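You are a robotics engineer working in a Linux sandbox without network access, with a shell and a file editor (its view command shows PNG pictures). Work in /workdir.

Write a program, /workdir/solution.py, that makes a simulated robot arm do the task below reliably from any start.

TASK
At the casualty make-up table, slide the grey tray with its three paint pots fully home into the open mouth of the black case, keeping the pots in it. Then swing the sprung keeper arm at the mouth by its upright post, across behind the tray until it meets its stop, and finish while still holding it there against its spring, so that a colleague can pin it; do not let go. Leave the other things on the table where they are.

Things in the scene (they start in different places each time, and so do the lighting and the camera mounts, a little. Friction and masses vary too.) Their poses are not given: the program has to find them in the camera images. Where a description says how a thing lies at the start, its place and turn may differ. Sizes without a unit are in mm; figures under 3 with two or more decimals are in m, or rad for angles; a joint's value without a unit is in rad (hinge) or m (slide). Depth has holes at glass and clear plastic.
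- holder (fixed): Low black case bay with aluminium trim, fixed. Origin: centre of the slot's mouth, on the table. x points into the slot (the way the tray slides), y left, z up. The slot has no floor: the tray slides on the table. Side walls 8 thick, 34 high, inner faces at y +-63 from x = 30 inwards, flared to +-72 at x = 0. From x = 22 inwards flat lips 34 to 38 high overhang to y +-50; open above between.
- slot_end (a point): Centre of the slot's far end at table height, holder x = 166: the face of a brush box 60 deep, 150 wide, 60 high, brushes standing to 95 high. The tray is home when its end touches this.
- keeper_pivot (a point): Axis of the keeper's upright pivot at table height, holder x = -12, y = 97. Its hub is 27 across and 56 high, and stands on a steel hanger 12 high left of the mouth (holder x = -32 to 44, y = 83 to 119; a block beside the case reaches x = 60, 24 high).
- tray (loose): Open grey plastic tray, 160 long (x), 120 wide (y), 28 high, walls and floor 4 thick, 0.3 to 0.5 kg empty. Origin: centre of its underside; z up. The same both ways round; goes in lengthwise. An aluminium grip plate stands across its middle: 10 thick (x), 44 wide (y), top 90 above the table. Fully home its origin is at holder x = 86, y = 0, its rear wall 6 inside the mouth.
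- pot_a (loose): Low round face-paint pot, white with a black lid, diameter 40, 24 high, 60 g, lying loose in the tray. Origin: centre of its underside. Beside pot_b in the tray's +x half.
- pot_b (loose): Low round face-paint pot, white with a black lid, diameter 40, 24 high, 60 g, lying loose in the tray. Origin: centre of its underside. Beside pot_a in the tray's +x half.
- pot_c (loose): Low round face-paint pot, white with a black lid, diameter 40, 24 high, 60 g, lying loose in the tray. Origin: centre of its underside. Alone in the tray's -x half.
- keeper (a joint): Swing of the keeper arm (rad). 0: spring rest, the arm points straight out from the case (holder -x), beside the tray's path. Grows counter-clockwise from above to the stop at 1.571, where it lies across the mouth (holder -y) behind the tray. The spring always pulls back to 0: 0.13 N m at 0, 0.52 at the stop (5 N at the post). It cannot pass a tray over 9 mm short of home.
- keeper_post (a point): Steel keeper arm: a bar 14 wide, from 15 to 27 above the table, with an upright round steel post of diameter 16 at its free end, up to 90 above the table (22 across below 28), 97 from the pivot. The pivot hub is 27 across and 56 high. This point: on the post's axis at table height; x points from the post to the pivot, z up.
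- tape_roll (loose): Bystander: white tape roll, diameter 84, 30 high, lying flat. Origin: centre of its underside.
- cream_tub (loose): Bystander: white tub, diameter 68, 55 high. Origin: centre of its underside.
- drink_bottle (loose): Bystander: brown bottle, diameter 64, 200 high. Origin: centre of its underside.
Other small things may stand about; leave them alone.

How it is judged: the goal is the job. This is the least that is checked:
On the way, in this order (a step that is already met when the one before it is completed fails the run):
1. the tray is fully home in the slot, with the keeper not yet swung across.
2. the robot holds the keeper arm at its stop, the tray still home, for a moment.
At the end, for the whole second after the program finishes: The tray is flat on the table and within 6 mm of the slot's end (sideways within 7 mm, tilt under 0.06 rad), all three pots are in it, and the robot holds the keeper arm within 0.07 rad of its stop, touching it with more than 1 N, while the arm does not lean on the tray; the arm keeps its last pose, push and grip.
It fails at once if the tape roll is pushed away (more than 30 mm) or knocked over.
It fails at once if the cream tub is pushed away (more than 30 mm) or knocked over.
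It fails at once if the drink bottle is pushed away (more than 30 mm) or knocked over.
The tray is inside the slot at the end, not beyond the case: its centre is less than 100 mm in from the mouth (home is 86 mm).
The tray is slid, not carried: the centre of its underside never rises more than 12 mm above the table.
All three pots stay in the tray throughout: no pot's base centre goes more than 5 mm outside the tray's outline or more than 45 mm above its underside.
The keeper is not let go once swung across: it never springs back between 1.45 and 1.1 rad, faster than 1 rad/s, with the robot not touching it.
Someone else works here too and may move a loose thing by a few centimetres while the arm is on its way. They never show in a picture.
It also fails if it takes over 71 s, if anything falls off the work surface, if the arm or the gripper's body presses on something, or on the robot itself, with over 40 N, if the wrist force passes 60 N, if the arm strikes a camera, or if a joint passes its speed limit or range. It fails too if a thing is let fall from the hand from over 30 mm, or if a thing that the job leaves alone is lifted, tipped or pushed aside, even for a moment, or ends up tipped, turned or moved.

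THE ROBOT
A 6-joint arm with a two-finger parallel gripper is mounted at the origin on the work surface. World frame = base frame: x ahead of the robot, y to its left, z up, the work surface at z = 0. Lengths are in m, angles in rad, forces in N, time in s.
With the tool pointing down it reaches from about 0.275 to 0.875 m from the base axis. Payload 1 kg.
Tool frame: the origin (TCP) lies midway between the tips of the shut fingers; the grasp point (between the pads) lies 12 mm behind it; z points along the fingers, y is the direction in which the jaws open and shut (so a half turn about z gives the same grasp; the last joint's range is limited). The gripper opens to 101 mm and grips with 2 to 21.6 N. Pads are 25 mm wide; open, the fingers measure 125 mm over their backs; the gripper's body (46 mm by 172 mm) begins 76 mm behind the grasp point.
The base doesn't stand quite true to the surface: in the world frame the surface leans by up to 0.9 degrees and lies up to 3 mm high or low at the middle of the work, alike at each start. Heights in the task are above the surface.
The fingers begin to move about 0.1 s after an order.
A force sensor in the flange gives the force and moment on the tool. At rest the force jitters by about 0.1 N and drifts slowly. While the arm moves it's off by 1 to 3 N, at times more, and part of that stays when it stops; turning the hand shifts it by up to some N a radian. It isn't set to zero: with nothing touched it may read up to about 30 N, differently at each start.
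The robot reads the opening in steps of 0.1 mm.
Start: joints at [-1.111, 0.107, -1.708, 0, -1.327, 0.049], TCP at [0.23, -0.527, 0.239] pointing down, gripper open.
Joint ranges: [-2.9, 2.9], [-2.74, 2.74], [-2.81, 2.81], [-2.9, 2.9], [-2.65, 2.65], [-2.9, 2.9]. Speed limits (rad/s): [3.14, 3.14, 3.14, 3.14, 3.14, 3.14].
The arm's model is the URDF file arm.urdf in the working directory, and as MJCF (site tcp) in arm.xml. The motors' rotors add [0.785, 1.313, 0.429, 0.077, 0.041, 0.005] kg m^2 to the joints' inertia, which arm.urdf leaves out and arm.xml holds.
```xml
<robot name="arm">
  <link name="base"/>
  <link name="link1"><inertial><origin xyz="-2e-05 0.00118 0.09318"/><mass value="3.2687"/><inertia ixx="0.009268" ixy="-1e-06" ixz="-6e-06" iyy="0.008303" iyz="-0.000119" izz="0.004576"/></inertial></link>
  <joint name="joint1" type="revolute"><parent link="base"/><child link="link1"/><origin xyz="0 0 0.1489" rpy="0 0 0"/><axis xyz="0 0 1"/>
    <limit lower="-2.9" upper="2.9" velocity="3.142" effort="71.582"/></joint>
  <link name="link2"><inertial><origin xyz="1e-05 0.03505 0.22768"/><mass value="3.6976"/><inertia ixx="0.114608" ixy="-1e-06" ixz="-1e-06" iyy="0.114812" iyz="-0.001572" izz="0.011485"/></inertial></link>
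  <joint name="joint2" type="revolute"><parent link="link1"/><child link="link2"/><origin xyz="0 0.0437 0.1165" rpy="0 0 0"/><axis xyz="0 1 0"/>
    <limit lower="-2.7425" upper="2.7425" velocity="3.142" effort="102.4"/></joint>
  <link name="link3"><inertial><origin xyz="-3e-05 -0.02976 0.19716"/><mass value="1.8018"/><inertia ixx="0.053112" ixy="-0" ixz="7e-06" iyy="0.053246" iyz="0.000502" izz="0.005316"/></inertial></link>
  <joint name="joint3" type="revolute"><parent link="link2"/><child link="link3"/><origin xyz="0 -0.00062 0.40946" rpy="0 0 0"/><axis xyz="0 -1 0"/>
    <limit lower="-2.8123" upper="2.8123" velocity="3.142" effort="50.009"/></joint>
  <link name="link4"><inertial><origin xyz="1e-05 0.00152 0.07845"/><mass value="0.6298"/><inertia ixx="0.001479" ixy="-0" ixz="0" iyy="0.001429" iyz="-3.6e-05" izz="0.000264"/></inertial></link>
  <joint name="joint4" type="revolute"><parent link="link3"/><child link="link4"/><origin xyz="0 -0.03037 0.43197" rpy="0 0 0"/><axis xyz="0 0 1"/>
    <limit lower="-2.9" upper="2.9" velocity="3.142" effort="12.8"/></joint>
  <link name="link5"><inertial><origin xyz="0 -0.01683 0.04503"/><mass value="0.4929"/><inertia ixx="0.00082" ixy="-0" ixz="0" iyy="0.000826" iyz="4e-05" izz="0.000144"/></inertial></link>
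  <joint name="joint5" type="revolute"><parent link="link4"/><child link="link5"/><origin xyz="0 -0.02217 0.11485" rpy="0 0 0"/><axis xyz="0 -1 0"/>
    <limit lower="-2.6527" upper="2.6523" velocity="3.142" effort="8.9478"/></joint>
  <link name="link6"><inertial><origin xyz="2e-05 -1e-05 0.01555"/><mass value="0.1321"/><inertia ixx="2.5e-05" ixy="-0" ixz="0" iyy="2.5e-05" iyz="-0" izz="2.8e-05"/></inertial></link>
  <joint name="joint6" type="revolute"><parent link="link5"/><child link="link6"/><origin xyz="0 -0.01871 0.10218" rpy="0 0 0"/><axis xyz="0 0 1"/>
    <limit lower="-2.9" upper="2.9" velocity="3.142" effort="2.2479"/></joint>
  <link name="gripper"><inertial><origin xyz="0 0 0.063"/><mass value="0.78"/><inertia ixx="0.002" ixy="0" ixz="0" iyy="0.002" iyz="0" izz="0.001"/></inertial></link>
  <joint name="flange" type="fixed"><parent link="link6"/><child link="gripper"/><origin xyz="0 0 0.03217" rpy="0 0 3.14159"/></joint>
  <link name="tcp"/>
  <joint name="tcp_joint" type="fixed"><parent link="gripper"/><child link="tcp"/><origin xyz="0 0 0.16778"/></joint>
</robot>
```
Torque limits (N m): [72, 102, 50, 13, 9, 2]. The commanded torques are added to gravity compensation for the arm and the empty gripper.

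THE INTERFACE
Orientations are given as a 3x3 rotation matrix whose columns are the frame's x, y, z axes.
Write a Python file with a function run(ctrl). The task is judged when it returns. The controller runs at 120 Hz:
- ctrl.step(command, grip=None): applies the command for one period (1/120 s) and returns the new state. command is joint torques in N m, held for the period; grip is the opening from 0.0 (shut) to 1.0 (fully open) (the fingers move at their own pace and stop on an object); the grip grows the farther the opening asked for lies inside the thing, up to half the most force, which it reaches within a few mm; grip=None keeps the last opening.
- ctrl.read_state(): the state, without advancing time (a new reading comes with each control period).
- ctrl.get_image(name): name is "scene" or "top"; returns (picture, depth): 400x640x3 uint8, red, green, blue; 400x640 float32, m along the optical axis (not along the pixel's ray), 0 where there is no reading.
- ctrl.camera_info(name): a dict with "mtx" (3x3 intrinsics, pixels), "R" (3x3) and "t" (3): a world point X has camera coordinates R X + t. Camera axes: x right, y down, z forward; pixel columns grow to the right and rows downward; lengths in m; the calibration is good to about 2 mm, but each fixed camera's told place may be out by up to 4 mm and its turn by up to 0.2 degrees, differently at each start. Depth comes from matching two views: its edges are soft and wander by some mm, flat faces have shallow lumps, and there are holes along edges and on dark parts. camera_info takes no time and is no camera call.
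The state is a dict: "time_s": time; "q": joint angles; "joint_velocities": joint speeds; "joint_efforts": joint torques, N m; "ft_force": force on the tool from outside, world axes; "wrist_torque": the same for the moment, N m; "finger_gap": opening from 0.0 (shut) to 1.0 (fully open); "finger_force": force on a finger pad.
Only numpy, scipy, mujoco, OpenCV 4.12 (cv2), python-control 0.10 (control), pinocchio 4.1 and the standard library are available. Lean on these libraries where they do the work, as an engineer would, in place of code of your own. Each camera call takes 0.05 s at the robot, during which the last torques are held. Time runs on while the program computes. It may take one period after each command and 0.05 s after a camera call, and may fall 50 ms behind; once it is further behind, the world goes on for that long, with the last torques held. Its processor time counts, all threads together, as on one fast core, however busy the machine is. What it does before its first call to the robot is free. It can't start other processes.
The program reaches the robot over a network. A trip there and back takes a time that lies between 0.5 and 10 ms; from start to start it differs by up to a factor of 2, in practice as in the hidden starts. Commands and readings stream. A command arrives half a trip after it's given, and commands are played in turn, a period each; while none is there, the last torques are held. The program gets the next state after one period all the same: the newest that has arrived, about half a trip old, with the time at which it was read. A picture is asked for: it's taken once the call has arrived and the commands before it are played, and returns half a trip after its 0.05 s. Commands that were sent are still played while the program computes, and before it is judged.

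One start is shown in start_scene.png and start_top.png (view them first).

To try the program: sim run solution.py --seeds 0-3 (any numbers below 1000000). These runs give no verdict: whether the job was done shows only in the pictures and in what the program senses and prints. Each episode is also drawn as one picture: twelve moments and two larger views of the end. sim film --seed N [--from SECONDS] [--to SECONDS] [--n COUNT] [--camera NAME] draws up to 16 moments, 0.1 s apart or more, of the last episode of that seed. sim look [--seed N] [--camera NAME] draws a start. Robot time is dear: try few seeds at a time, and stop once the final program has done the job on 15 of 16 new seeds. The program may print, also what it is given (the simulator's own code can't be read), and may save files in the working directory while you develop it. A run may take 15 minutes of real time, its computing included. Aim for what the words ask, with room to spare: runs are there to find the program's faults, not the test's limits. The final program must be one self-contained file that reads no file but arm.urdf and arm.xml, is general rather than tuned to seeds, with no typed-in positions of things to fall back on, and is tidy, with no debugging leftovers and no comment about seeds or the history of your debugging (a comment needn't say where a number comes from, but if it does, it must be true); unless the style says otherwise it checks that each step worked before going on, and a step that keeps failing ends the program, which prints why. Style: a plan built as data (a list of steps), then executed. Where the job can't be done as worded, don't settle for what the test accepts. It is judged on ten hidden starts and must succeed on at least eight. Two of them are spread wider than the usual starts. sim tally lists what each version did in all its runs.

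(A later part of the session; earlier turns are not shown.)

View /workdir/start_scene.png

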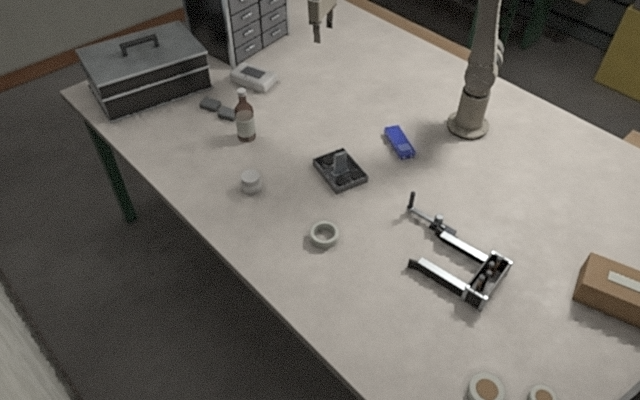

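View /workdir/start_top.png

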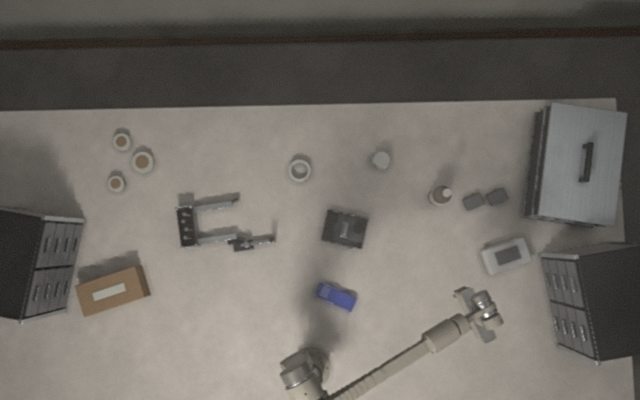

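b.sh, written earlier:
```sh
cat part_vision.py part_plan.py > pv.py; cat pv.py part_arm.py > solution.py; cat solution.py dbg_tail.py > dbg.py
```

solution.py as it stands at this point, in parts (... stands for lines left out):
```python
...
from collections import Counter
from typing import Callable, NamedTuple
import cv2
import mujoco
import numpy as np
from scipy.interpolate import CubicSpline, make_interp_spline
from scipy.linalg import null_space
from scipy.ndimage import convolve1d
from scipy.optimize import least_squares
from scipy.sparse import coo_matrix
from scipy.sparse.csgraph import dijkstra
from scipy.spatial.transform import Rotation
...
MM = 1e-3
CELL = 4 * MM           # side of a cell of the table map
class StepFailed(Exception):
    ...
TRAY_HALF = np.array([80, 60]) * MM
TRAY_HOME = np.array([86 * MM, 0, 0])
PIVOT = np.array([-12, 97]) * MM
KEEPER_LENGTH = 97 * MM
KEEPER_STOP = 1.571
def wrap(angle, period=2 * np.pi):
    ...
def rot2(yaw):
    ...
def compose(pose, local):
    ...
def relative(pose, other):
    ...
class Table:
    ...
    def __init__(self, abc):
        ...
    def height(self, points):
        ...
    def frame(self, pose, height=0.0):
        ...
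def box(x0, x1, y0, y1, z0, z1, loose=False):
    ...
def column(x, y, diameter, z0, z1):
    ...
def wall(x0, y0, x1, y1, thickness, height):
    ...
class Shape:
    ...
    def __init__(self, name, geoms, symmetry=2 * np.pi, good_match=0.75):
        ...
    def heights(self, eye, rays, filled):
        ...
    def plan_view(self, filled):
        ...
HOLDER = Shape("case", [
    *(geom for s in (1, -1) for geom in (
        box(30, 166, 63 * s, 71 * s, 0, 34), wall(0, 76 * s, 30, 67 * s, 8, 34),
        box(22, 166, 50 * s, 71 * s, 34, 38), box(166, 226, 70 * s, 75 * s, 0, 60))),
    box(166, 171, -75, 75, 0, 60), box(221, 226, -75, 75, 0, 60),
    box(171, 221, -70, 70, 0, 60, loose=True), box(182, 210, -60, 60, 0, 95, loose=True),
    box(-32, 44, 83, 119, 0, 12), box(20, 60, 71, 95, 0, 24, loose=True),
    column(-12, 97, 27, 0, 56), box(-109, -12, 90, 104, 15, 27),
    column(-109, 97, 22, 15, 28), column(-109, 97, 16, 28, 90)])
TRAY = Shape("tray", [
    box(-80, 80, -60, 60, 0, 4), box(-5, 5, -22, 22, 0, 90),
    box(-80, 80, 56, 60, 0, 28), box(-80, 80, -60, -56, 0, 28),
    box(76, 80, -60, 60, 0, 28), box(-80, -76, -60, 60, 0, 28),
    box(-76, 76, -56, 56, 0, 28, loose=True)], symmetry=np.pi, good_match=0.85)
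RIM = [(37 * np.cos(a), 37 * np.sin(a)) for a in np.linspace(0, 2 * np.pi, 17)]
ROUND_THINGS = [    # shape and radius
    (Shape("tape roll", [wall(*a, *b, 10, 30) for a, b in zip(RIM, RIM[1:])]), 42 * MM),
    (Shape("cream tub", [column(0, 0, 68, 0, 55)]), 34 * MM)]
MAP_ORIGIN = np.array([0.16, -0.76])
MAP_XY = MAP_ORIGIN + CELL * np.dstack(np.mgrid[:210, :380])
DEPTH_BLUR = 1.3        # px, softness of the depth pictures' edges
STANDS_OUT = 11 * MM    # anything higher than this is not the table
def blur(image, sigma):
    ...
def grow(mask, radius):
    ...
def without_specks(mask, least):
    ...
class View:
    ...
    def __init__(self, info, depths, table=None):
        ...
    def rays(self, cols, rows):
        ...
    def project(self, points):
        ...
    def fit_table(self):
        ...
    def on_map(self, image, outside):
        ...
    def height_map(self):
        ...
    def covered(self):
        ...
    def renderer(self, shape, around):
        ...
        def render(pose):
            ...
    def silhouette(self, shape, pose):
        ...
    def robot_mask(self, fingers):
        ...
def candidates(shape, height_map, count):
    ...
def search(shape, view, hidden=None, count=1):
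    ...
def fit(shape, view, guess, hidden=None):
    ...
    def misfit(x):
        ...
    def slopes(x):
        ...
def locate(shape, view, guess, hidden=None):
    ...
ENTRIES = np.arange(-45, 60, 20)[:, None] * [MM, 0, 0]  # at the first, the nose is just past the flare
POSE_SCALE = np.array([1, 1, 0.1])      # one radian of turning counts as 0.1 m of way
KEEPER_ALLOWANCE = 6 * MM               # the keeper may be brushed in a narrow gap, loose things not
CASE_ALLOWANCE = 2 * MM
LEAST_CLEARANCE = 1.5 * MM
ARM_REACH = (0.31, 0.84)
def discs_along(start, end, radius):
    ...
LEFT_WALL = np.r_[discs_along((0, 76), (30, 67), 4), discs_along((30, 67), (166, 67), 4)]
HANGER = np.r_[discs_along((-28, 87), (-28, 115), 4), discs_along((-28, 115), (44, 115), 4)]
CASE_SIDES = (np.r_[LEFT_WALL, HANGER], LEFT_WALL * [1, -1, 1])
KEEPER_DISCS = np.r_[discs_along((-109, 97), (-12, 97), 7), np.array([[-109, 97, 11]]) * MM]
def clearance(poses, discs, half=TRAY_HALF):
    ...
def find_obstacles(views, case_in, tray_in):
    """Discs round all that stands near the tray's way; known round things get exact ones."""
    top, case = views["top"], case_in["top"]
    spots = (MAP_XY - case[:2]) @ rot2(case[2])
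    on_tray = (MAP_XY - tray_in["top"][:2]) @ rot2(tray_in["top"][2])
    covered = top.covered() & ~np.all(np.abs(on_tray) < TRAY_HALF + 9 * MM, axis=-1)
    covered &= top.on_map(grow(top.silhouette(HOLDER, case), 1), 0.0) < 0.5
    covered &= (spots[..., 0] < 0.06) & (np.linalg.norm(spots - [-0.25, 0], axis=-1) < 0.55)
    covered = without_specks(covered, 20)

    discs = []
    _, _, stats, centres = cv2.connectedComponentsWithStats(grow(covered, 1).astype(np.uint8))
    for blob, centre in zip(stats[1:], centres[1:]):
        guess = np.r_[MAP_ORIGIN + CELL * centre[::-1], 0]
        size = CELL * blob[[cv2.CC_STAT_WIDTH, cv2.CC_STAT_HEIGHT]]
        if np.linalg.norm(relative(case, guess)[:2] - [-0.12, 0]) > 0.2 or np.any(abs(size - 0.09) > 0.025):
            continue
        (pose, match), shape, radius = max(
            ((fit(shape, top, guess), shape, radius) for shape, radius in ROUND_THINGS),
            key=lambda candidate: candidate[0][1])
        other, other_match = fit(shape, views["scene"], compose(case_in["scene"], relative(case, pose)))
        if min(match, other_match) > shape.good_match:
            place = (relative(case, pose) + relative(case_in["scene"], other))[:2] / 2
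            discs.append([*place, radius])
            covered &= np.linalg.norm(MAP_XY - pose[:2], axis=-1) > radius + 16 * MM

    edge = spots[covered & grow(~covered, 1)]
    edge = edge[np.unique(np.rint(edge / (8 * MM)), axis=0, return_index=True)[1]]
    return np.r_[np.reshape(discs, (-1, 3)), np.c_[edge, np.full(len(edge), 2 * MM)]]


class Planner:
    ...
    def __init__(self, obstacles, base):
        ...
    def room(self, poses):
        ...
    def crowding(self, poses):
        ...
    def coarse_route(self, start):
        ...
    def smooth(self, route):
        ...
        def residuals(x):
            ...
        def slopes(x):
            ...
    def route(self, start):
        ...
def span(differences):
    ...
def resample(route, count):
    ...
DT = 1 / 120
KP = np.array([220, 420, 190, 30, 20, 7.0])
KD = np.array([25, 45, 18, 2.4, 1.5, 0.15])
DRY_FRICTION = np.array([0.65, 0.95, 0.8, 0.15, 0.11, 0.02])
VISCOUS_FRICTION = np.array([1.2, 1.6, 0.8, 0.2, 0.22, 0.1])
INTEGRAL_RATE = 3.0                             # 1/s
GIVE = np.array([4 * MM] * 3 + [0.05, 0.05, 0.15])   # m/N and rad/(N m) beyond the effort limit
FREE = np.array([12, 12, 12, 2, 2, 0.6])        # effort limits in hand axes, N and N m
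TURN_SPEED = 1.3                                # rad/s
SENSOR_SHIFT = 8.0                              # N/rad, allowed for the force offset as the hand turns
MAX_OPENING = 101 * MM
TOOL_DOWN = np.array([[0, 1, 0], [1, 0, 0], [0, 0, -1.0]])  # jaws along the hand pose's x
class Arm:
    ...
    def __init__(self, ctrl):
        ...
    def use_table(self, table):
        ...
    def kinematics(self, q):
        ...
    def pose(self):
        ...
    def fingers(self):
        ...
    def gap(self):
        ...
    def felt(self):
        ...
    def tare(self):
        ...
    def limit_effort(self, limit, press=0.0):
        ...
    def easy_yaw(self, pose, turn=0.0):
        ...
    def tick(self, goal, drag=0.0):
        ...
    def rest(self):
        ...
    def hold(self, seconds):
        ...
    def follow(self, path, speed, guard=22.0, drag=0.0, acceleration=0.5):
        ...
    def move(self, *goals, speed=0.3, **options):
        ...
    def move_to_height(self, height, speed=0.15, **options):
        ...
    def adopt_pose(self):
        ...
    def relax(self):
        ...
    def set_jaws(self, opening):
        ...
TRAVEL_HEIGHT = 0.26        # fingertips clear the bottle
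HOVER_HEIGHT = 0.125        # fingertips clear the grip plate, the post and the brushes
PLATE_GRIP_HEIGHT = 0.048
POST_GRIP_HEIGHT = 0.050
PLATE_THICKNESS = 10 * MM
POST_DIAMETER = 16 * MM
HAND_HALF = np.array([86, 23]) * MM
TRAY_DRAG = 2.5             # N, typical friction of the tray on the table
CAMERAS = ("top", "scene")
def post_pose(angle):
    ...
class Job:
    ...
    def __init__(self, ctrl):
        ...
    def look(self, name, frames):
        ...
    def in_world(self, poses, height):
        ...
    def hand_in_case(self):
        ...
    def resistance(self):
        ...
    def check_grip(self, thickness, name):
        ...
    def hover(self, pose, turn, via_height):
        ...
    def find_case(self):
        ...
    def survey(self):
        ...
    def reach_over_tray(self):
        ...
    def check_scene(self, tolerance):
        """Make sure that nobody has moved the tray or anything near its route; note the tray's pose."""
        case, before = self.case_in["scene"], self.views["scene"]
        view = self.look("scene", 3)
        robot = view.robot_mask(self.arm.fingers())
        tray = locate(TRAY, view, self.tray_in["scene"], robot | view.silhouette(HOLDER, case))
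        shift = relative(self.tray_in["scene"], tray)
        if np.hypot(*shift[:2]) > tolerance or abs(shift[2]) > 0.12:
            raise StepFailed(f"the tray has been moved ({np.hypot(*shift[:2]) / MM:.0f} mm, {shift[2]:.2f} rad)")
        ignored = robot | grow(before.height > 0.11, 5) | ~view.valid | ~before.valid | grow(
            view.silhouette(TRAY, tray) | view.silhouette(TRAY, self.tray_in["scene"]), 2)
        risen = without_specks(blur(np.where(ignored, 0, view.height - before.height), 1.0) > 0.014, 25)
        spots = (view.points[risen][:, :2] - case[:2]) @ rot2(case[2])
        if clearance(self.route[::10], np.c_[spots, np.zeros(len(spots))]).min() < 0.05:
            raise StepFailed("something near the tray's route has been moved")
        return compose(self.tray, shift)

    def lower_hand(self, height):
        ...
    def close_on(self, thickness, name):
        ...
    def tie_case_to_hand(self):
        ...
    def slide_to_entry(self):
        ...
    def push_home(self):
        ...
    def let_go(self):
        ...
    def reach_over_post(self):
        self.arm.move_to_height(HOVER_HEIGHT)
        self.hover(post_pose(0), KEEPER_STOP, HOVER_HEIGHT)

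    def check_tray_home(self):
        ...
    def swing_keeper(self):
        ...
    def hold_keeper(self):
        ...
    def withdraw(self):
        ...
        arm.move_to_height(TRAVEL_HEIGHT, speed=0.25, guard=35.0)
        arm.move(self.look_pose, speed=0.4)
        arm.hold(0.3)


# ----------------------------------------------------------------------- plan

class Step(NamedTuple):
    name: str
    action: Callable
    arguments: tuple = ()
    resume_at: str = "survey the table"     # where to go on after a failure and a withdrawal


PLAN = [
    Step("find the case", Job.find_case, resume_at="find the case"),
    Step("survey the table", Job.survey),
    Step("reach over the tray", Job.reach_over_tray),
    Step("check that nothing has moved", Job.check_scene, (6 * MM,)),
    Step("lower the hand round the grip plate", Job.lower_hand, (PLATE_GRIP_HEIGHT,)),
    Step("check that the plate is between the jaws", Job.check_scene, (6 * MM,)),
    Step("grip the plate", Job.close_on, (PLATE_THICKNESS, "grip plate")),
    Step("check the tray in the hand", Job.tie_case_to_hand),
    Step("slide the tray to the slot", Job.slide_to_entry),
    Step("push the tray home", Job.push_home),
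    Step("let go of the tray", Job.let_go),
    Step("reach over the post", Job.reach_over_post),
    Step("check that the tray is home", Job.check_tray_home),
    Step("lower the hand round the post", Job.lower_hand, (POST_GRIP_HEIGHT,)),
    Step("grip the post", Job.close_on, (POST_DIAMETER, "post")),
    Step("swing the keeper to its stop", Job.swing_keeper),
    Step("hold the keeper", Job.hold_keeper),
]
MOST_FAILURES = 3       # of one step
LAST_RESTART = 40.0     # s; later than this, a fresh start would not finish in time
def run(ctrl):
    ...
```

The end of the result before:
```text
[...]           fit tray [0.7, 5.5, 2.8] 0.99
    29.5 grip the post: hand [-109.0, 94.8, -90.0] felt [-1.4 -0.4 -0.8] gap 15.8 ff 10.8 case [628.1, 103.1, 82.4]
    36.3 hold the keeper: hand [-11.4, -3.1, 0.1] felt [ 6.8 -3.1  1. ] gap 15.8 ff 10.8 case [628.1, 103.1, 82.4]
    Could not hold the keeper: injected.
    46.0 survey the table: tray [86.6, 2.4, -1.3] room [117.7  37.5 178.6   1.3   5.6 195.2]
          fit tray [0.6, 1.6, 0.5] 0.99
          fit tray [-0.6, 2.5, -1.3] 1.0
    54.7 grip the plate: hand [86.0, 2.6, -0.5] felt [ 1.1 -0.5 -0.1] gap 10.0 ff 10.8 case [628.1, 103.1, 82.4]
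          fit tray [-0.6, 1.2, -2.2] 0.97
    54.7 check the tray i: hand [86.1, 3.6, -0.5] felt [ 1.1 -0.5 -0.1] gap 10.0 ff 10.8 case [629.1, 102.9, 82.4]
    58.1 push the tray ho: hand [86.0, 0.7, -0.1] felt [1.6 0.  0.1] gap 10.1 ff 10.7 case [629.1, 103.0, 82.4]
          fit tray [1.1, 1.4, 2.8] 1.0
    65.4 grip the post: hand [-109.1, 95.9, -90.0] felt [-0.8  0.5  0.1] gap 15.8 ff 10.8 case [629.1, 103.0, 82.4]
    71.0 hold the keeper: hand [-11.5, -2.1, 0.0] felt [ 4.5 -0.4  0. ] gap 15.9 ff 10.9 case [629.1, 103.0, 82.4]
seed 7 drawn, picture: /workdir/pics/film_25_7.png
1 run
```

```bash
cd /workdir; python3 - <<'E'
def rep(s,a,b):
    assert a in s,a
    return s.replace(a,b)
s=open('part_arm.py').read()
s=rep(s,'''        self.arm.move_to_height(HOVER_HEIGHT)
        self.hover(post_pose(0), KEEPER_STOP, HOVER_HEIGHT)''','''        height = max(HOVER_HEIGHT, self.arm.goal[3])
        self.arm.move_to_height(height)
        self.hover(post_pose(0), KEEPER_STOP, height)''')
a=s.index('class Step(');b=s.index('def run(')
s=s[:a]+'''FIND, SURVEY, TO_POST = "find the case", "survey the table", "reach over the post"
LATEST_RESTART = {FIND: 30.0, SURVEY: 36.0, TO_POST: 47.0}     # s, to finish within the time allowed
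MOST_FAILURES = 3                                              # of any one step


class Step(NamedTuple):
    name: str
    action: Callable
    arguments: tuple = ()
    resume_at: str = SURVEY     # where to go on after this step fails and the arm has withdrawn


PLAN = [
    Step(FIND, Job.find_case, resume_at=FIND),
    Step(SURVEY, Job.survey),
    Step("reach over the tray", Job.reach_over_tray),
    Step("confirm that nothing has moved", Job.check_scene, (6 * MM,)),
    Step("lower the hand round the grip plate", Job.lower_hand, (PLATE_GRIP_HEIGHT,)),
    Step("confirm that the plate is between the jaws", Job.check_scene, (6 * MM,)),
    Step("grip the plate", Job.close_on, (PLATE_THICKNESS, "grip plate")),
    Step("confirm the tray's place in the hand", Job.tie_case_to_hand),
    Step("slide the tray to the slot", Job.slide_to_entry),
    Step("push the tray home", Job.push_home),
    Step("let go of the tray", Job.let_go),
    Step(TO_POST, Job.reach_over_post, resume_at=TO_POST),
    Step("confirm that the tray is home", Job.check_tray_home),
    Step("lower the hand round the post", Job.lower_hand, (POST_GRIP_HEIGHT,), resume_at=TO_POST),
    Step("grip the post", Job.close_on, (POST_DIAMETER, "post"), resume_at=TO_POST),
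    Step("swing the keeper across", Job.swing_keeper, resume_at=TO_POST),
    Step("hold the keeper at its stop", Job.hold_keeper, resume_at=TO_POST),
]


def execute(plan, job):
    """Run the steps in turn, starting again after a failure while tries and time are left."""
    names = [step.name for step in plan]
    failures = Counter()
    index = 0
    while index < len(plan):
        step = plan[index]
        try:
            step.action(job, *step.arguments)
            index += 1
        except StepFailed as reason:
            print(f"Could not {step.name}: {reason}.")
            failures[step.name] += 1
            if failures[step.name] >= MOST_FAILURES:
                raise StepFailed(f"'{step.name}' failed {MOST_FAILURES} times") from reason
            if job.arm.state["time_s"] > LATEST_RESTART[step.resume_at]:
                raise StepFailed("there is no time left for another try") from reason
            job.withdraw()
            index = names.index(step.resume_at)


def run(ctrl):
    job = Job(ctrl)
    try:
        execute(PLAN, job)
        print("The tray is home and the keeper is held at its stop.")
    except StepFailed as reason:
        print(f"Stopping with the job not done: {reason}.")
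        job.arm.hold(0.5)
'''
s=rep(s,'''        """Make sure that nobody has moved the tray or anything near its route; note the tray's pose."""''','''        """Make sure that nobody has moved the tray or anything near its route; return its pose."""''')
open('part_arm.py','w').write(s)
s=open('part_plan.py').read()
s=rep(s,'''        if np.linalg.norm(relative(case, guess)[:2] - [-0.12, 0]) > 0.2 or np.any(abs(size - 0.09) > 0.025):
''','''        near_mouth = np.linalg.norm(relative(case, guess)[:2] - [-0.12, 0]) < 0.2
        if not near_mouth or size.min() < 0.065 or size.max() > 0.115:
''')
open('part_plan.py','w').write(s)
E
sh b.sh; python3 -m pyflakes solution.py; sed -n '/^# -* the tray.s route/,/^# -* plan/p' solution.py | head -c 29000; (cat dbg.py inj.py; echo "MODE='keeper'")>inj2.py
```

```bash
cd /workdir; sim run inj2.py --seeds 36
```

```text
# ------------------------------------------------------------ the tray's route
# Routes are planned in the case's frame. Obstacles are discs (x, y, radius).

ENTRIES = np.arange(-45, 60, 20)[:, None] * [MM, 0, 0]  # at the first, the nose is just past the flare
POSE_SCALE = np.array([1, 1, 0.1])      # one radian of turning counts as 0.1 m of way
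KEEPER_ALLOWANCE = 6 * MM               # the keeper may be brushed in a narrow gap, loose things not
CASE_ALLOWANCE = 2 * MM
LEAST_CLEARANCE = 1.5 * MM
ARM_REACH = (0.31, 0.84)


def discs_along(start, end, radius):
    count = int(np.hypot(*np.subtract(end, start)) / 6) + 2
    return np.c_[np.linspace(start, end, count), np.full(count, radius)] * MM


LEFT_WALL = np.r_[discs_along((0, 76), (30, 67), 4), discs_along((30, 67), (166, 67), 4)]
HANGER = np.r_[discs_along((-28, 87), (-28, 115), 4), discs_along((-28, 115), (44, 115), 4)]
CASE_SIDES = (np.r_[LEFT_WALL, HANGER], LEFT_WALL * [1, -1, 1])
KEEPER_DISCS = np.r_[discs_along((-109, 97), (-12, 97), 7), np.array([[-109, 97, 11]]) * MM]


def clearance(poses, discs, half=TRAY_HALF):
    """Signed distance from a rectangle at each pose to the nearest disc."""
    if not len(discs):
        return np.ones(len(poses))
    dx, dy = (discs[:, k] - poses[:, k, None] for k in (0, 1))
    c, s = np.cos(poses[:, 2:]), np.sin(poses[:, 2:])
    u, v = np.abs(c * dx + s * dy) - half[0], np.abs(c * dy - s * dx) - half[1]
    distance = np.hypot(np.maximum(u, 0), np.maximum(v, 0)) + np.minimum(np.maximum(u, v), 0)
    return (distance - discs[:, 2]).min(axis=1)


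def find_obstacles(views, case_in, tray_in):
    """Discs round all that stands near the tray's way; known round things get exact ones."""
    top, case = views["top"], case_in["top"]
    spots = (MAP_XY - case[:2]) @ rot2(case[2])
    on_tray = (MAP_XY - tray_in["top"][:2]) @ rot2(tray_in["top"][2])
    covered = top.covered() & ~np.all(np.abs(on_tray) < TRAY_HALF + 9 * MM, axis=-1)
    covered &= top.on_map(grow(top.silhouette(HOLDER, case), 1), 0.0) < 0.5
    covered &= (spots[..., 0] < 0.06) & (np.linalg.norm(spots - [-0.25, 0], axis=-1) < 0.55)
    covered = without_specks(covered, 20)

    discs = []
    _, _, stats, centres = cv2.connectedComponentsWithStats(grow(covered, 1).astype(np.uint8))
    for blob, centre in zip(stats[1:], centres[1:]):
        guess = np.r_[MAP_ORIGIN + CELL * centre[::-1], 0]
        size = CELL * blob[[cv2.CC_STAT_WIDTH, cv2.CC_STAT_HEIGHT]]
        near_mouth = np.linalg.norm(relative(case, guess)[:2] - [-0.12, 0]) < 0.2
        if not near_mouth or size.min() < 0.065 or size.max() > 0.115:
            continue
        (pose, match), shape, radius = max(
            ((fit(shape, top, guess), shape, radius) for shape, radius in ROUND_THINGS),
            key=lambda candidate: candidate[0][1])
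        other, other_match = fit(shape, views["scene"], compose(case_in["scene"], relative(case, pose)))
        if min(match, other_match) > shape.good_match:
            place = (relative(case, pose) + relative(case_in["scene"], other))[:2] / 2
            discs.append([*place, radius])
            covered &= np.linalg.norm(MAP_XY - pose[:2], axis=-1) > radius + 16 * MM

    edge = spots[covered & grow(~covered, 1)]
    edge = edge[np.unique(np.rint(edge / (8 * MM)), axis=0, return_index=True)[1]]
    return np.r_[np.reshape(discs, (-1, 3)), np.c_[edge, np.full(len(edge), 2 * MM)]]


class Planner:
    """Finds a short route that keeps the tray as far as it can from everything."""

    def __init__(self, obstacles, base):
        self.obstacles, self.base = obstacles, base[:2]
        clear = clearance(ENTRIES, obstacles) > 15 * MM
        self.entry = ENTRIES[clear.argmax() if clear.any() else -1]

    def room(self, poses):
        """Free room at each pose, in rows: loose things, the keeper beside the tray, the keeper at
        the tray's nose (which would catch on it), the case's two sides, the arm's reach."""
        nose = poses + TRAY_HALF[0] * np.c_[np.cos(poses[:, 2]), np.sin(poses[:, 2]), np.zeros(len(poses))]
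        reach = np.linalg.norm(poses[:, :2] - self.base, axis=1)
        return np.array([clearance(poses, self.obstacles),
                         clearance(poses, KEEPER_DISCS) + KEEPER_ALLOWANCE,
                         clearance(nose, KEEPER_DISCS, TRAY_HALF * [0, 1]) + CASE_ALLOWANCE,
                         *(clearance(poses, side) + CASE_ALLOWANCE for side in CASE_SIDES),
                         np.minimum(reach - ARM_REACH[0], ARM_REACH[1] - reach) + 0.02])

    def crowding(self, poses):
        """Costs that fall off with the room; the slot itself is snug, so the case's falls fastest."""
        room = self.room(poses) / np.array([[14], [14], [10], [7], [7], [14]]) / MM
        return np.exp(-np.maximum(room, 0)) - np.minimum(room, 0)

    def coarse_route(self, start):
        step = np.array([0.01, 0.01, np.radians(7.5)])
        low = np.floor((np.minimum(start, self.entry) - self.entry) / step) - [9, 9, 6]
        high = np.ceil((np.maximum(start, self.entry) - self.entry) / step) + [0, 9, 6]
        index = np.mgrid[tuple(slice(a, b + 1) for a, b in zip(low, high))]
        poses = self.entry + index.reshape(3, -1).T * step
        node = np.arange(len(poses)).reshape(index.shape[1:])
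        toll = 1 + 30 * np.concatenate(
            [(self.crowding(part) ** 2).sum(axis=0) for part in np.array_split(poses, 40)])
        pairs = [(node[1:], node[:-1]), (node[:, 1:], node[:, :-1]), (node[..., 1:], node[..., :-1]),
                 (node[1:, 1:], node[:-1, :-1]), (node[1:, :-1], node[:-1, 1:])]
        a, b = (np.concatenate([pair[k].ravel() for pair in pairs]) for k in (0, 1))
        graph = coo_matrix((span(poses[a] - poses[b]) * (toll[a] + toll[b]), (a, b)), (len(poses),) * 2)
        goal, here = (span(poses - pose).argmin() for pose in (self.entry, start))
        onward = dijkstra(graph, directed=False, indices=goal, return_predecessors=True)[1]
        route = [start]
        while onward[here] >= 0 and onward[here] != goal:
            here = onward[here]
            route.append(poses[here])
        return np.array(route + [self.entry])

    def smooth(self, route):
        """Fit a spline to a route and shift it sideways, away from what crowds it."""
        knots = np.linspace(0, 1, 14)
        basis = CubicSpline(knots, np.eye(len(knots)), bc_type="natural")
        spread = basis(np.linspace(0, 1, 90))
        stiffness = np.r_[10 * np.diff(spread, axis=0), 160 * np.diff(spread, 2, axis=0)]
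        controls = resample(route, len(knots)) * POSE_SCALE
        sideways = np.zeros((len(knots), 3, 2 * len(knots) - 4))
        for k in range(len(knots) - 2):
            sideways[k + 1, :, 2 * k:2 * k + 2] = null_space([controls[k + 2] - controls[k]])[:, :2]

        def residuals(x):
            points = controls + sideways @ x
            return np.r_[(stiffness @ points).ravel(),
                         self.crowding(spread @ points / POSE_SCALE).ravel()]

        def slopes(x):
            poses = spread @ (controls + sideways @ x) / POSE_SCALE
            local = np.stack([self.crowding(poses + d) - self.crowding(poses - d)
                              for d in np.diag(0.5 * MM / POSE_SCALE)], axis=-1) / MM
            crowd = np.einsum("cpi,pix->cpx", local, np.tensordot(spread, sideways, 1))
            return np.r_[np.tensordot(stiffness, sideways, 1).reshape(-1, len(x)),
                         crowd.reshape(-1, len(x))]

        best = least_squares(residuals, np.zeros(sideways.shape[2]), slopes, bounds=(-0.02, 0.02),
                             x_scale=0.01, max_nfev=25, ftol=1e-6)
        return basis(np.linspace(0, 1, 300)) @ (controls + sideways @ best.x) / POSE_SCALE

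    def route(self, start):
        """Closely spaced poses from the start to the slot's entry."""
        if start[0] > self.entry[0] - 0.01 and abs(start[1]) < 0.01 and abs(start[2]) < 0.1:
            return start[None]
        route = self.smooth(self.smooth(self.coarse_route(start)))
        loose, keeper, _, left, right, reach = self.room(route)
        case = np.minimum(left, right)
        spare = loose + np.minimum(keeper - KEEPER_ALLOWANCE, 0)
        if spare.min() < min(LEAST_CLEARANCE, spare[0] - MM) or min(keeper.min(), case.min()) < -MM:
            raise StepFailed("the way to the slot is too narrow for the tray: it would push something "
                             f"aside (room on the best route: {min(spare.min(), case.min()) / MM:+.0f} mm)")
        if reach.min() < 0:
            raise StepFailed("the only way to the slot is out of the arm's reach")
        return route


def span(differences):
    return np.linalg.norm(differences * POSE_SCALE, axis=-1)


def resample(route, count):
    along = np.r_[0, np.cumsum(span(np.diff(route, axis=0)) + 1e-9)]
    return make_interp_spline(along, route, k=1)(np.linspace(0, along[-1], count))


# ----------------------------------------------------------------------- arm

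DT = 1 / 120
KP = np.array([220, 420, 190, 30, 20, 7.0])
KD = np.array([25, 45, 18, 2.4, 1.5, 0.15])
DRY_FRICTION = np.array([0.65, 0.95, 0.8, 0.15, 0.11, 0.02])
VISCOUS_FRICTION = np.array([1.2, 1.6, 0.8, 0.2, 0.22, 0.1])
INTEGRAL_RATE = 3.0                             # 1/s
GIVE = np.array([4 * MM] * 3 + [0.05, 0.05, 0.15])   # m/N and rad/(N m) beyond the effort limit
FREE = np.array([12, 12, 12, 2, 2, 0.6])        # effort limits in hand axes, N and N m
TURN_SPEED = 1.3                                # rad/s
SENSOR_SHIFT = 8.0                              # N/rad, allowed for the force offset as the hand turns
MAX_OPENING = 101 * MM
TOOL_DOWN = np.array([[0, 1, 0], [1, 0, 0], [0, 0, -1.0]])  # jaws along the hand pose's x


class Arm:
    """Servo for a hand pose (x, y, yaw, fingertip height over the table).

    A joint PD loop follows the pose. An integrator adds the missing force and moment up to a
    limit for each hand axis; beyond that limit the hand gives way like a soft spring.
    """

    def __init__(self, ctrl):
        self.model = mujoco.MjModel.from_xml_path("arm.xml")
        self.data = mujoco.MjData(self.model)
        self.ctrl = ctrl
        self.state = ctrl.read_state()
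        self.q_goal = np.array(self.state["q"])
        self.speed_goal = np.zeros(6)
        self.effort, self.given = np.zeros(6), np.zeros(6)
        self.limit, self.press = FREE, 0.0
        self.grip = 1.0
        self.force = np.array(self.state["ft_force"])
        self.goal = np.zeros(4)
        self.use_table(Table([0, 0, 0]))
        self.tare()

    def use_table(self, table):
        """Count poses from this table; the hand stays where it is and comes upright gently."""
        self.table = table
        self.goal = self.pose()
        hand = table.frame(self.goal)[1]
        tool = self.kinematics(self.state["q"])[1]
        self.given[3:] = Rotation.from_matrix(hand.T @ tool @ TOOL_DOWN.T).as_rotvec()

    def kinematics(self, q):
        self.data.qpos[:] = q
        mujoco.mj_kinematics(self.model, self.data)
        mujoco.mj_comPos(self.model, self.data)
        jacobian = np.zeros((6, 6))
        mujoco.mj_jacSite(self.model, self.data, jacobian[:3], jacobian[3:], 0)
        return self.data.site_xpos[0].copy(), self.data.site_xmat[0].reshape(3, 3).copy(), jacobian

    def pose(self):
        """The measured hand pose, its yaw counted on from the goal's."""
        position, axes, _ = self.kinematics(self.state["q"])
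        height = self.table.height(position)
        yaw = self.goal[2] + wrap(np.arctan2(axes[1, 1], axes[0, 1]) - self.goal[2])
        return np.r_[(position - height * self.table.normal)[:2], yaw, height]

    def fingers(self):
        """Tip and root of each finger in the world."""
        position, axes, _ = self.kinematics(self.state["q"])
        side = self.gap() / 2 + 6 * MM
        return [position + np.array([[0, y, -0.01], [0, y, -0.1]]) @ axes.T for y in (side, -side)]

    def gap(self):
        return self.state["finger_gap"] * MAX_OPENING

    def felt(self):
        """Force on the hand since the last tare, in hand axes."""
        return (self.force - self.force_zero) @ self.table.frame(self.goal)[1]

    def tare(self):
        self.force_zero, self.tare_yaw = self.force.copy(), self.goal[2]

    def limit_effort(self, limit, press=0.0):
        self.limit, self.press = np.asarray(limit, float), press
        self.effort = self.effort.clip(-self.limit, self.limit)

    def easy_yaw(self, pose, turn=0.0):
        """Of the two yaws that give the same grasp, the one that winds the last joint least."""
        q6 = self.q_goal[5] + wrap(np.arctan2(pose[1], pose[0]) - np.arctan2(self.goal[1], self.goal[0]))
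        centre = self.goal[2] + q6 - turn / 2
        return centre + wrap(pose[2] - centre, np.pi)

    def tick(self, goal, drag=0.0):
        """Follow a goal for one period; drag is the friction expected against the motion."""
        rate = (goal - self.goal) / DT
        self.goal = np.array(goal)
        position, hand = self.table.frame(goal, goal[3])
        to_world = np.kron(np.eye(2), hand)
        given = to_world @ self.given
        axes = Rotation.from_rotvec(given[3:]).as_matrix() @ hand @ TOOL_DOWN
        at, at_axes, jacobian = self.kinematics(self.q_goal)
        miss = np.r_[position + given[:3] - at, Rotation.from_matrix(axes @ at_axes.T).as_rotvec()]
        self.q_goal += np.linalg.solve(jacobian, miss).clip(-2 * DT, 2 * DT)
        speed = np.linalg.solve(jacobian, [rate[0], rate[1], rate[3], 0, 0, rate[2]])
        acceleration = ((speed - self.speed_goal) / DT).clip(-6, 6)
        self.speed_goal = speed

        spring = KP * (self.q_goal - self.state["q"])
        wanted = self.effort + INTEGRAL_RATE * DT * np.linalg.solve(jacobian.T, spring) @ to_world
        self.effort = wanted.clip(-self.limit, self.limit)
        self.given -= GIVE * (wanted - self.effort) + 0.7 * DT * self.given
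        wrench = to_world @ (self.effort - [0, 0, self.press, 0, 0, 0])
        wrench[:2] += drag * rate[:2] / np.hypot(span(rate[:3]), 0.004)

        inertia = np.zeros(6)
        mujoco.mj_makeM(self.model, self.data)
        mujoco.mj_mulM(self.model, self.data, inertia, acceleration)
        torque = (spring + KD * (speed - self.state["joint_velocities"]) + inertia + jacobian.T @ wrench
                  + DRY_FRICTION * np.tanh(speed / 0.01) + VISCOUS_FRICTION * speed)
        self.state = self.ctrl.step(torque, self.grip)
        self.force += 0.15 * (self.state["ft_force"] - self.force)

    def rest(self):
        """Leave the still arm to its gravity compensation and friction during pictures and thought."""
        self.effort = np.zeros(6)
        self.state = self.ctrl.step(np.zeros(6), self.grip)

    def hold(self, seconds):
        for _ in range(round(seconds / DT)):
            self.tick(self.goal)

    def follow(self, path, speed, guard=22.0, drag=0.0, acceleration=0.5):
        """Run along closely spaced poses, at a speed that may differ from pose to pose."""
        steps = np.linalg.norm(np.diff(path, axis=0) * [*POSE_SCALE, 1], axis=1)
        speed = np.broadcast_to(speed, len(path))
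        lasts = np.maximum(steps / speed[1:], np.abs(np.diff(path[:, 2])) / TURN_SPEED)
        times = np.r_[0, np.cumsum(lasts + 1e-9)]
        ramp = 2 * round(max(speed.max() / acceleration, 0.3) / DT / 2) + 1
        clock = np.arange(-ramp, times[-1] / DT + ramp) * DT
        goals = make_interp_spline(times, path, k=1)(clock.clip(0, times[-1]))
        window = np.hanning(ramp)
        for goal in convolve1d(goals, window / window.sum(), axis=0)[ramp // 2:-(ramp // 2)]:
            self.tick(goal, drag)
            if np.linalg.norm(self.felt()) > guard + SENSOR_SHIFT * abs(goal[2] - self.tare_yaw):
                raise StepFailed(f"the hand met something unexpected ({np.linalg.norm(self.felt()):.0f} N)")

    def move(self, *goals, speed=0.3, **options):
        self.follow(np.array([self.goal, *goals]), speed, **options)

    def move_to_height(self, height, speed=0.15, **options):
        self.move(np.r_[self.goal[:3], height], speed=speed, **options)

    def adopt_pose(self):
        """Make the place to which the hand has given way its goal."""
        self.goal = np.r_[compose(self.goal, self.given[[0, 1, 5]]), self.goal[3] + self.given[2]]
        self.given[[0, 1, 2, 5]] = 0

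    def relax(self):
        """Stop pushing on whatever the hand touches, and stay there."""
        self.adopt_pose()
        start, end, effort = self.goal, self.pose(), self.effort.copy()
        self.limit_effort(FREE)
        for share in np.linspace(0, 1, 40):
            self.goal, self.effort = start + share * (end - start), (1 - share) * effort
            self.tick(self.goal)

    def set_jaws(self, opening):
        """Order an opening and wait until the fingers have stopped."""
        self.grip = opening / MAX_OPENING
        self.hold(0.2)
        for _ in range(20):
            before = self.gap()
            self.hold(0.1)
            if abs(self.gap() - before) < 0.3 * MM:
                break


# ---------------------------------------------------------------------- steps

TRAVEL_HEIGHT = 0.26        # fingertips clear the bottle
HOVER_HEIGHT = 0.125        # fingertips clear the grip plate, the post and the brushes
PLATE_GRIP_HEIGHT = 0.048
POST_GRIP_HEIGHT = 0.050
PLATE_THICKNESS = 10 * MM
POST_DIAMETER = 16 * MM
HAND_HALF = np.array([86, 23]) * MM
TRAY_DRAG = 2.5             # N, typical friction of the tray on the table
CAMERAS = ("top", "scene")


def post_pose(angle):
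    """Hand pose on the post at a keeper angle, in the case's frame; +x is the way it swings."""
    within = min(angle, KEEPER_STOP)
    place = PIVOT - KEEPER_LENGTH * np.array([np.cos(within), np.sin(within)])
    return compose(np.r_[place, within - np.pi / 2], np.array([(angle - within) * KEEPER_LENGTH, 0, 0]))


class Job:
    """The steps of the job, and what has been seen and felt so far."""

    def __init__(self, ctrl):
        self.ctrl, self.arm = ctrl, Arm(ctrl)
        self.look_pose = np.r_[self.arm.goal[:3], TRAVEL_HEIGHT]
        self.views = {}         # per camera: the view with the arm out of the way
        self.case_in = {}       # per camera: the case's pose as that camera sees it
        self.tray_in = {}
        self.case = None        # the case's pose in the arm's frame
        self.tray = None        # the tray's pose in the case's frame
        self.planner = self.route = None
        self.holds_keeper = False

    def look(self, name, frames):
        self.arm.rest()
        depths = [self.ctrl.get_image(name)[1] for _ in range(frames)]
        table = self.views[name].table if name in self.views else None
        return View(self.ctrl.camera_info(name), depths, table)

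    def in_world(self, poses, height):
        """Hand poses for poses in the case's frame, with the jaws' half turn kept as it is."""
        path = np.array([np.r_[compose(self.case, pose), height] for pose in poses])
        path[:, 2] += np.pi * np.rint((self.arm.goal[2] - path[0, 2]) / np.pi)
        return path

    def hand_in_case(self):
        pose = relative(self.case, self.arm.pose())
        return np.r_[pose[:2], wrap(pose[2], np.pi)]

    def resistance(self):
        """Force against the hand, out of the slot, since the last tare."""
        return -(rot2(self.arm.goal[2] - self.case[2]) @ self.arm.felt()[:2])[0]

    def check_grip(self, thickness, name):
        if abs(self.arm.gap() - thickness) > 3 * MM or self.arm.state["finger_force"] < 2:
            raise StepFailed(f"the jaws do not hold the {name} (gap {self.arm.gap() / MM:.1f} mm)")

    def hover(self, pose, turn, via_height):
        self.arm.tare()
        place = compose(self.case, pose)
        place[2] = self.arm.easy_yaw(place, turn)
        self.arm.move(np.r_[self.arm.goal[:3], via_height], np.r_[place, via_height], speed=0.35)
        self.arm.move_to_height(HOVER_HEIGHT, speed=0.25)
        self.arm.hold(0.3)

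    def find_case(self):
        self.views = {name: self.look(name, 4) for name in CAMERAS}
        guess = search(HOLDER, self.views["top"])
        self.case_in = {name: locate(HOLDER, view, guess) for name, view in self.views.items()}
        self.case = np.mean(list(self.case_in.values()), axis=0)
        self.arm.use_table(Table(np.mean([view.table.abc for view in self.views.values()], axis=0)))

    def survey(self):
        """Find the tray and all that stands about, and make sure that there is a way."""
        self.views = {name: self.look(name, 4) for name in CAMERAS}
        top = self.views["top"]
        guess = search(TRAY, top, top.silhouette(HOLDER, self.case_in["top"]), count=3)
        guess[2] = self.case[2] + wrap(guess[2] - self.case[2], np.pi)
        seen = relative(self.case_in["top"], guess)
        for name, view in self.views.items():
            case = self.case_in[name]
            self.tray_in[name] = locate(TRAY, view, compose(case, seen), view.silhouette(HOLDER, case))
        self.tray = np.mean([relative(self.case_in[n], self.tray_in[n]) for n in CAMERAS], axis=0)
        self.planner = Planner(find_obstacles(self.views, self.case_in, self.tray_in),
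                               relative(self.case, np.zeros(3)))
        self.route = self.planner.route(self.tray)

        tall = top.points[(top.height > 0.11) & (top.height < 0.22) & ~grow(top.height > 0.25, 6)]
        tall = (tall[:, :2] - self.case_in["top"][:2]) @ rot2(self.case_in["top"][2])
        swing = np.array([post_pose(angle) for angle in np.linspace(0, KEEPER_STOP, 12)])
        if clearance(swing, np.c_[tall, np.full(len(tall), 0.02)], HAND_HALF).min() < 0:
            raise StepFailed("something tall stands where the hand has to swing the keeper")

    def reach_over_tray(self):
        self.arm.grip = 1.0
        self.hover(self.tray, -self.tray[2], TRAVEL_HEIGHT)

    def check_scene(self, tolerance):
        """Make sure that nobody has moved the tray or anything near its route; return its pose."""
        case, before = self.case_in["scene"], self.views["scene"]
        view = self.look("scene", 3)
        robot = view.robot_mask(self.arm.fingers())
        tray = locate(TRAY, view, self.tray_in["scene"], robot | view.silhouette(HOLDER, case))
        shift = relative(self.tray_in["scene"], tray)
        if np.hypot(*shift[:2]) > tolerance or abs(shift[2]) > 0.12:
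            raise StepFailed(f"the tray has been moved ({np.hypot(*shift[:2]) / MM:.0f} mm, {shift[2]:.2f} rad)")
        ignored = robot | grow(before.height > 0.11, 5) | ~view.valid | ~before.valid | grow(
            view.silhouette(TRAY, tray) | view.silhouette(TRAY, self.tray_in["scene"]), 2)
        risen = without_specks(blur(np.where(ignored, 0, view.height - before.height), 1.0) > 0.014, 25)
        spots = (view.points[risen][:, :2] - case[:2]) @ rot2(case[2])
        if clearance(self.route[::10], np.c_[spots, np.zeros(len(spots))]).min() < 0.05:
            raise StepFailed("something near the tray's route has been moved")
        return compose(self.tray, shift)

    def lower_hand(self, height):
        self.arm.tare()
        self.arm.move_to_height(height, speed=0.08, guard=9.0)
        self.arm.hold(0.3)

    def close_on(self, thickness, name):
        """Shut the jaws, letting the hand centre itself, and check what they hold."""
        arm = self.arm
        arm.tare()
        arm.limit_effort(FREE * [0.05, 1, 1, 1, 1, 1])
        arm.set_jaws(0.0)
        arm.relax()
        self.check_grip(thickness, name)

    def tie_case_to_hand(self):
        """The hand is now where the tray is seen: this takes out the cameras' common error."""
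        self.tray = self.check_scene(tolerance=12 * MM)
        hand = self.arm.pose()
        self.case[:2] = hand[:2] - rot2(self.case[2]) @ self.tray[:2]
        self.route = self.planner.route(self.hand_in_case())

    def slide_to_entry(self):
        arm = self.arm
        if len(self.route) == 1:
            return
        room = self.planner.room(self.route)[:-1].min(axis=0)
        path = self.in_world(self.route, arm.goal[3])
        arm.tare()
        arm.limit_effort([6, 3.5, 0, 2, 2, 0.4], press=1.5)
        arm.follow(path, np.interp(room, [0.005, 0.04], [0.025, 0.07]), drag=TRAY_DRAG, guard=16.0,
                   acceleration=0.1)
        miss = span(self.hand_in_case() - self.planner.entry)
        if miss > 15 * MM:
            raise StepFailed(f"the tray stuck {miss / MM:.0f} mm short of the slot's entry")

    def push_home(self):
        arm = self.arm
        arm.tare()
        arm.limit_effort([5, 1.5, 0, 2, 2, 0.08], press=2.5)
        near, beyond = self.in_world([TRAY_HOME + [x, 0, 0] for x in (-0.015, 0.016)], arm.goal[3])
        arm.follow(np.array([arm.goal, near, beyond]), np.array([0, 0.05, 0.02]), drag=TRAY_DRAG,
                   acceleration=0.1)
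        arm.hold(0.4)
        short = TRAY_HOME[0] - self.hand_in_case()[0]
        resistance = self.resistance()
        arm.relax()
        if abs(short) > 7 * MM or resistance < 3:
            raise StepFailed(f"the tray stopped {short / MM:.0f} mm short of home, against {resistance:.1f} N")
        self.case = compose(self.case, np.array([self.hand_in_case()[0] - TRAY_HOME[0], 0, 0]))

    def let_go(self):
        self.arm.relax()
        self.arm.set_jaws(0.06)
        if self.arm.gap() < 0.05:
            raise StepFailed("the jaws did not open")
        self.arm.tare()

    def reach_over_post(self):
        height = max(HOVER_HEIGHT, self.arm.goal[3])
        self.arm.move_to_height(height)
        self.hover(post_pose(0), KEEPER_STOP, height)

    def check_tray_home(self):
        view, case = self.look("scene", 3), self.case_in["scene"]
        hidden = view.robot_mask(self.arm.fingers()) | view.silhouette(HOLDER, case)
        off = relative(case, locate(TRAY, view, compose(case, TRAY_HOME), hidden)) - TRAY_HOME
        if abs(off[0]) > 7 * MM:
            raise StepFailed(f"the tray is seen {-off[0] / MM:.0f} mm short of home")

    def swing_keeper(self):
        arm = self.arm
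        self.holds_keeper = True
        arm.limit_effort([8, 1.5, 1, 2, 2, 0.4])
        path = self.in_world([post_pose(a) for a in np.linspace(0, KEEPER_STOP - 0.03, 80)], arm.goal[3])
        path += np.linspace(1, 0, len(path))[:, None] * (arm.goal - path[0])
        arm.follow(path, 0.07, acceleration=0.1)
        self.check_grip(POST_DIAMETER, "post")

    def hold_keeper(self):
        """Press on to the stop: the hand must stall there, with a force above the spring's."""
        arm = self.arm
        arm.hold(0.2)
        arm.tare()
        arm.move(*self.in_world([post_pose(KEEPER_STOP + 0.18)], arm.goal[3]), speed=0.02)
        arm.hold(1.5)
        self.check_grip(POST_DIAMETER, "post")
        short = post_pose(KEEPER_STOP)[0] - self.hand_in_case()[0]
        resistance = self.resistance()
        if abs(short) > 6 * MM or resistance < 1.5:
            raise StepFailed(f"the post is {short / MM:.0f} mm short of its stop, against {resistance:.1f} N")

    def withdraw(self):
        """Put down whatever is held, guiding the keeper back first, and clear the cameras' view."""
        arm = self.arm
        if self.holds_keeper:
            arm.adopt_pose()
            angle = np.arctan2(*(PIVOT - self.hand_in_case()[:2])[::-1])
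            path = self.in_world([post_pose(a) for a in np.linspace(angle, 0, 60)], arm.goal[3])
            arm.follow(np.r_[[arm.goal], path], 0.06, guard=35.0)
            self.holds_keeper = False
        if arm.gap() < 0.05:
            self.let_go()
        arm.relax()
        arm.tare()
        arm.move_to_height(TRAVEL_HEIGHT, speed=0.25, guard=35.0)
        arm.move(self.look_pose, speed=0.4)
        arm.hold(0.3)


# ----------------------------------------------------------------------- plan
```

```text
seed 36: ran (65.54 s, 2.64 s of it while the program computed)
  peaks (forces smoothed over 0.04 s; joint_speed as a share of its limit): {'wrist_N': 13.8, 'joint_speed': 0.36}
  printed:
    0.2 find the case: case [664.3, 68.5, 86.8] d [1.7, 7.7, 0.2]
    1.4 survey the table: tray [-216.7, 207.2, 21.2] room [  5.4   7.9   5.9   2.3   3.4 175.6]
          fit tray [-0.3, 0.9, -1.7] 0.99
          fit tray [-0.5, 0.7, -1.2] 0.99
    9.5 grip the plate: hand [-217.2, 206.7, 21.2] felt [-0.2 -0.3  0.1] gap 10.0 ff 10.8 case [664.3, 68.5, 86.8]
          fit tray [2.9, -0.6, -2.0] 0.96
    9.5 confirm the tray: hand [-213.8, 207.7, 21.2] felt [-0.2 -0.3  0.1] gap 10.0 ff 10.8 case [665.0, 65.1, 86.8]
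    26.9 push the tray ho: hand [86.0, -0.4, 0.4] felt [ 2.7 -0.8  0.2] gap 10.1 ff 10.8 case [665.2, 67.2, 86.8]
          fit tray [-0.6, -0.5, 1.3] 0.99
    34.4 grip the post: hand [-109.1, 93.7, -90.0] felt [-0.8  0.4 -0.2] gap 15.8 ff 10.8 case [665.2, 67.2, 86.8]
    41.2 hold the keeper : hand [-11.5, -2.0, 0.1] felt [4.6 1.5 0.4] gap 15.8 ff 10.8 case [665.2, 67.2, 86.8]
    Could not hold the keeper at its stop: injected.
          fit tray [-0.5, 0.2, 3.3] 0.99
    57.4 grip the post: hand [-108.9, 93.7, -90.0] felt [0.7 0.5 0. ] gap 15.8 ff 10.8 case [665.2, 67.2, 86.8]
    64.2 hold the keeper : hand [-11.5, -1.8, 0.1] felt [ 5.   1.4 -0.2] gap 15.8 ff 10.8 case [665.2, 67.2, 86.8]
    The tray is home and the keeper is held at its stop.
    log 99644
seed 36 drawn, picture: /workdir/pics/film_26_36.png
1 run
```

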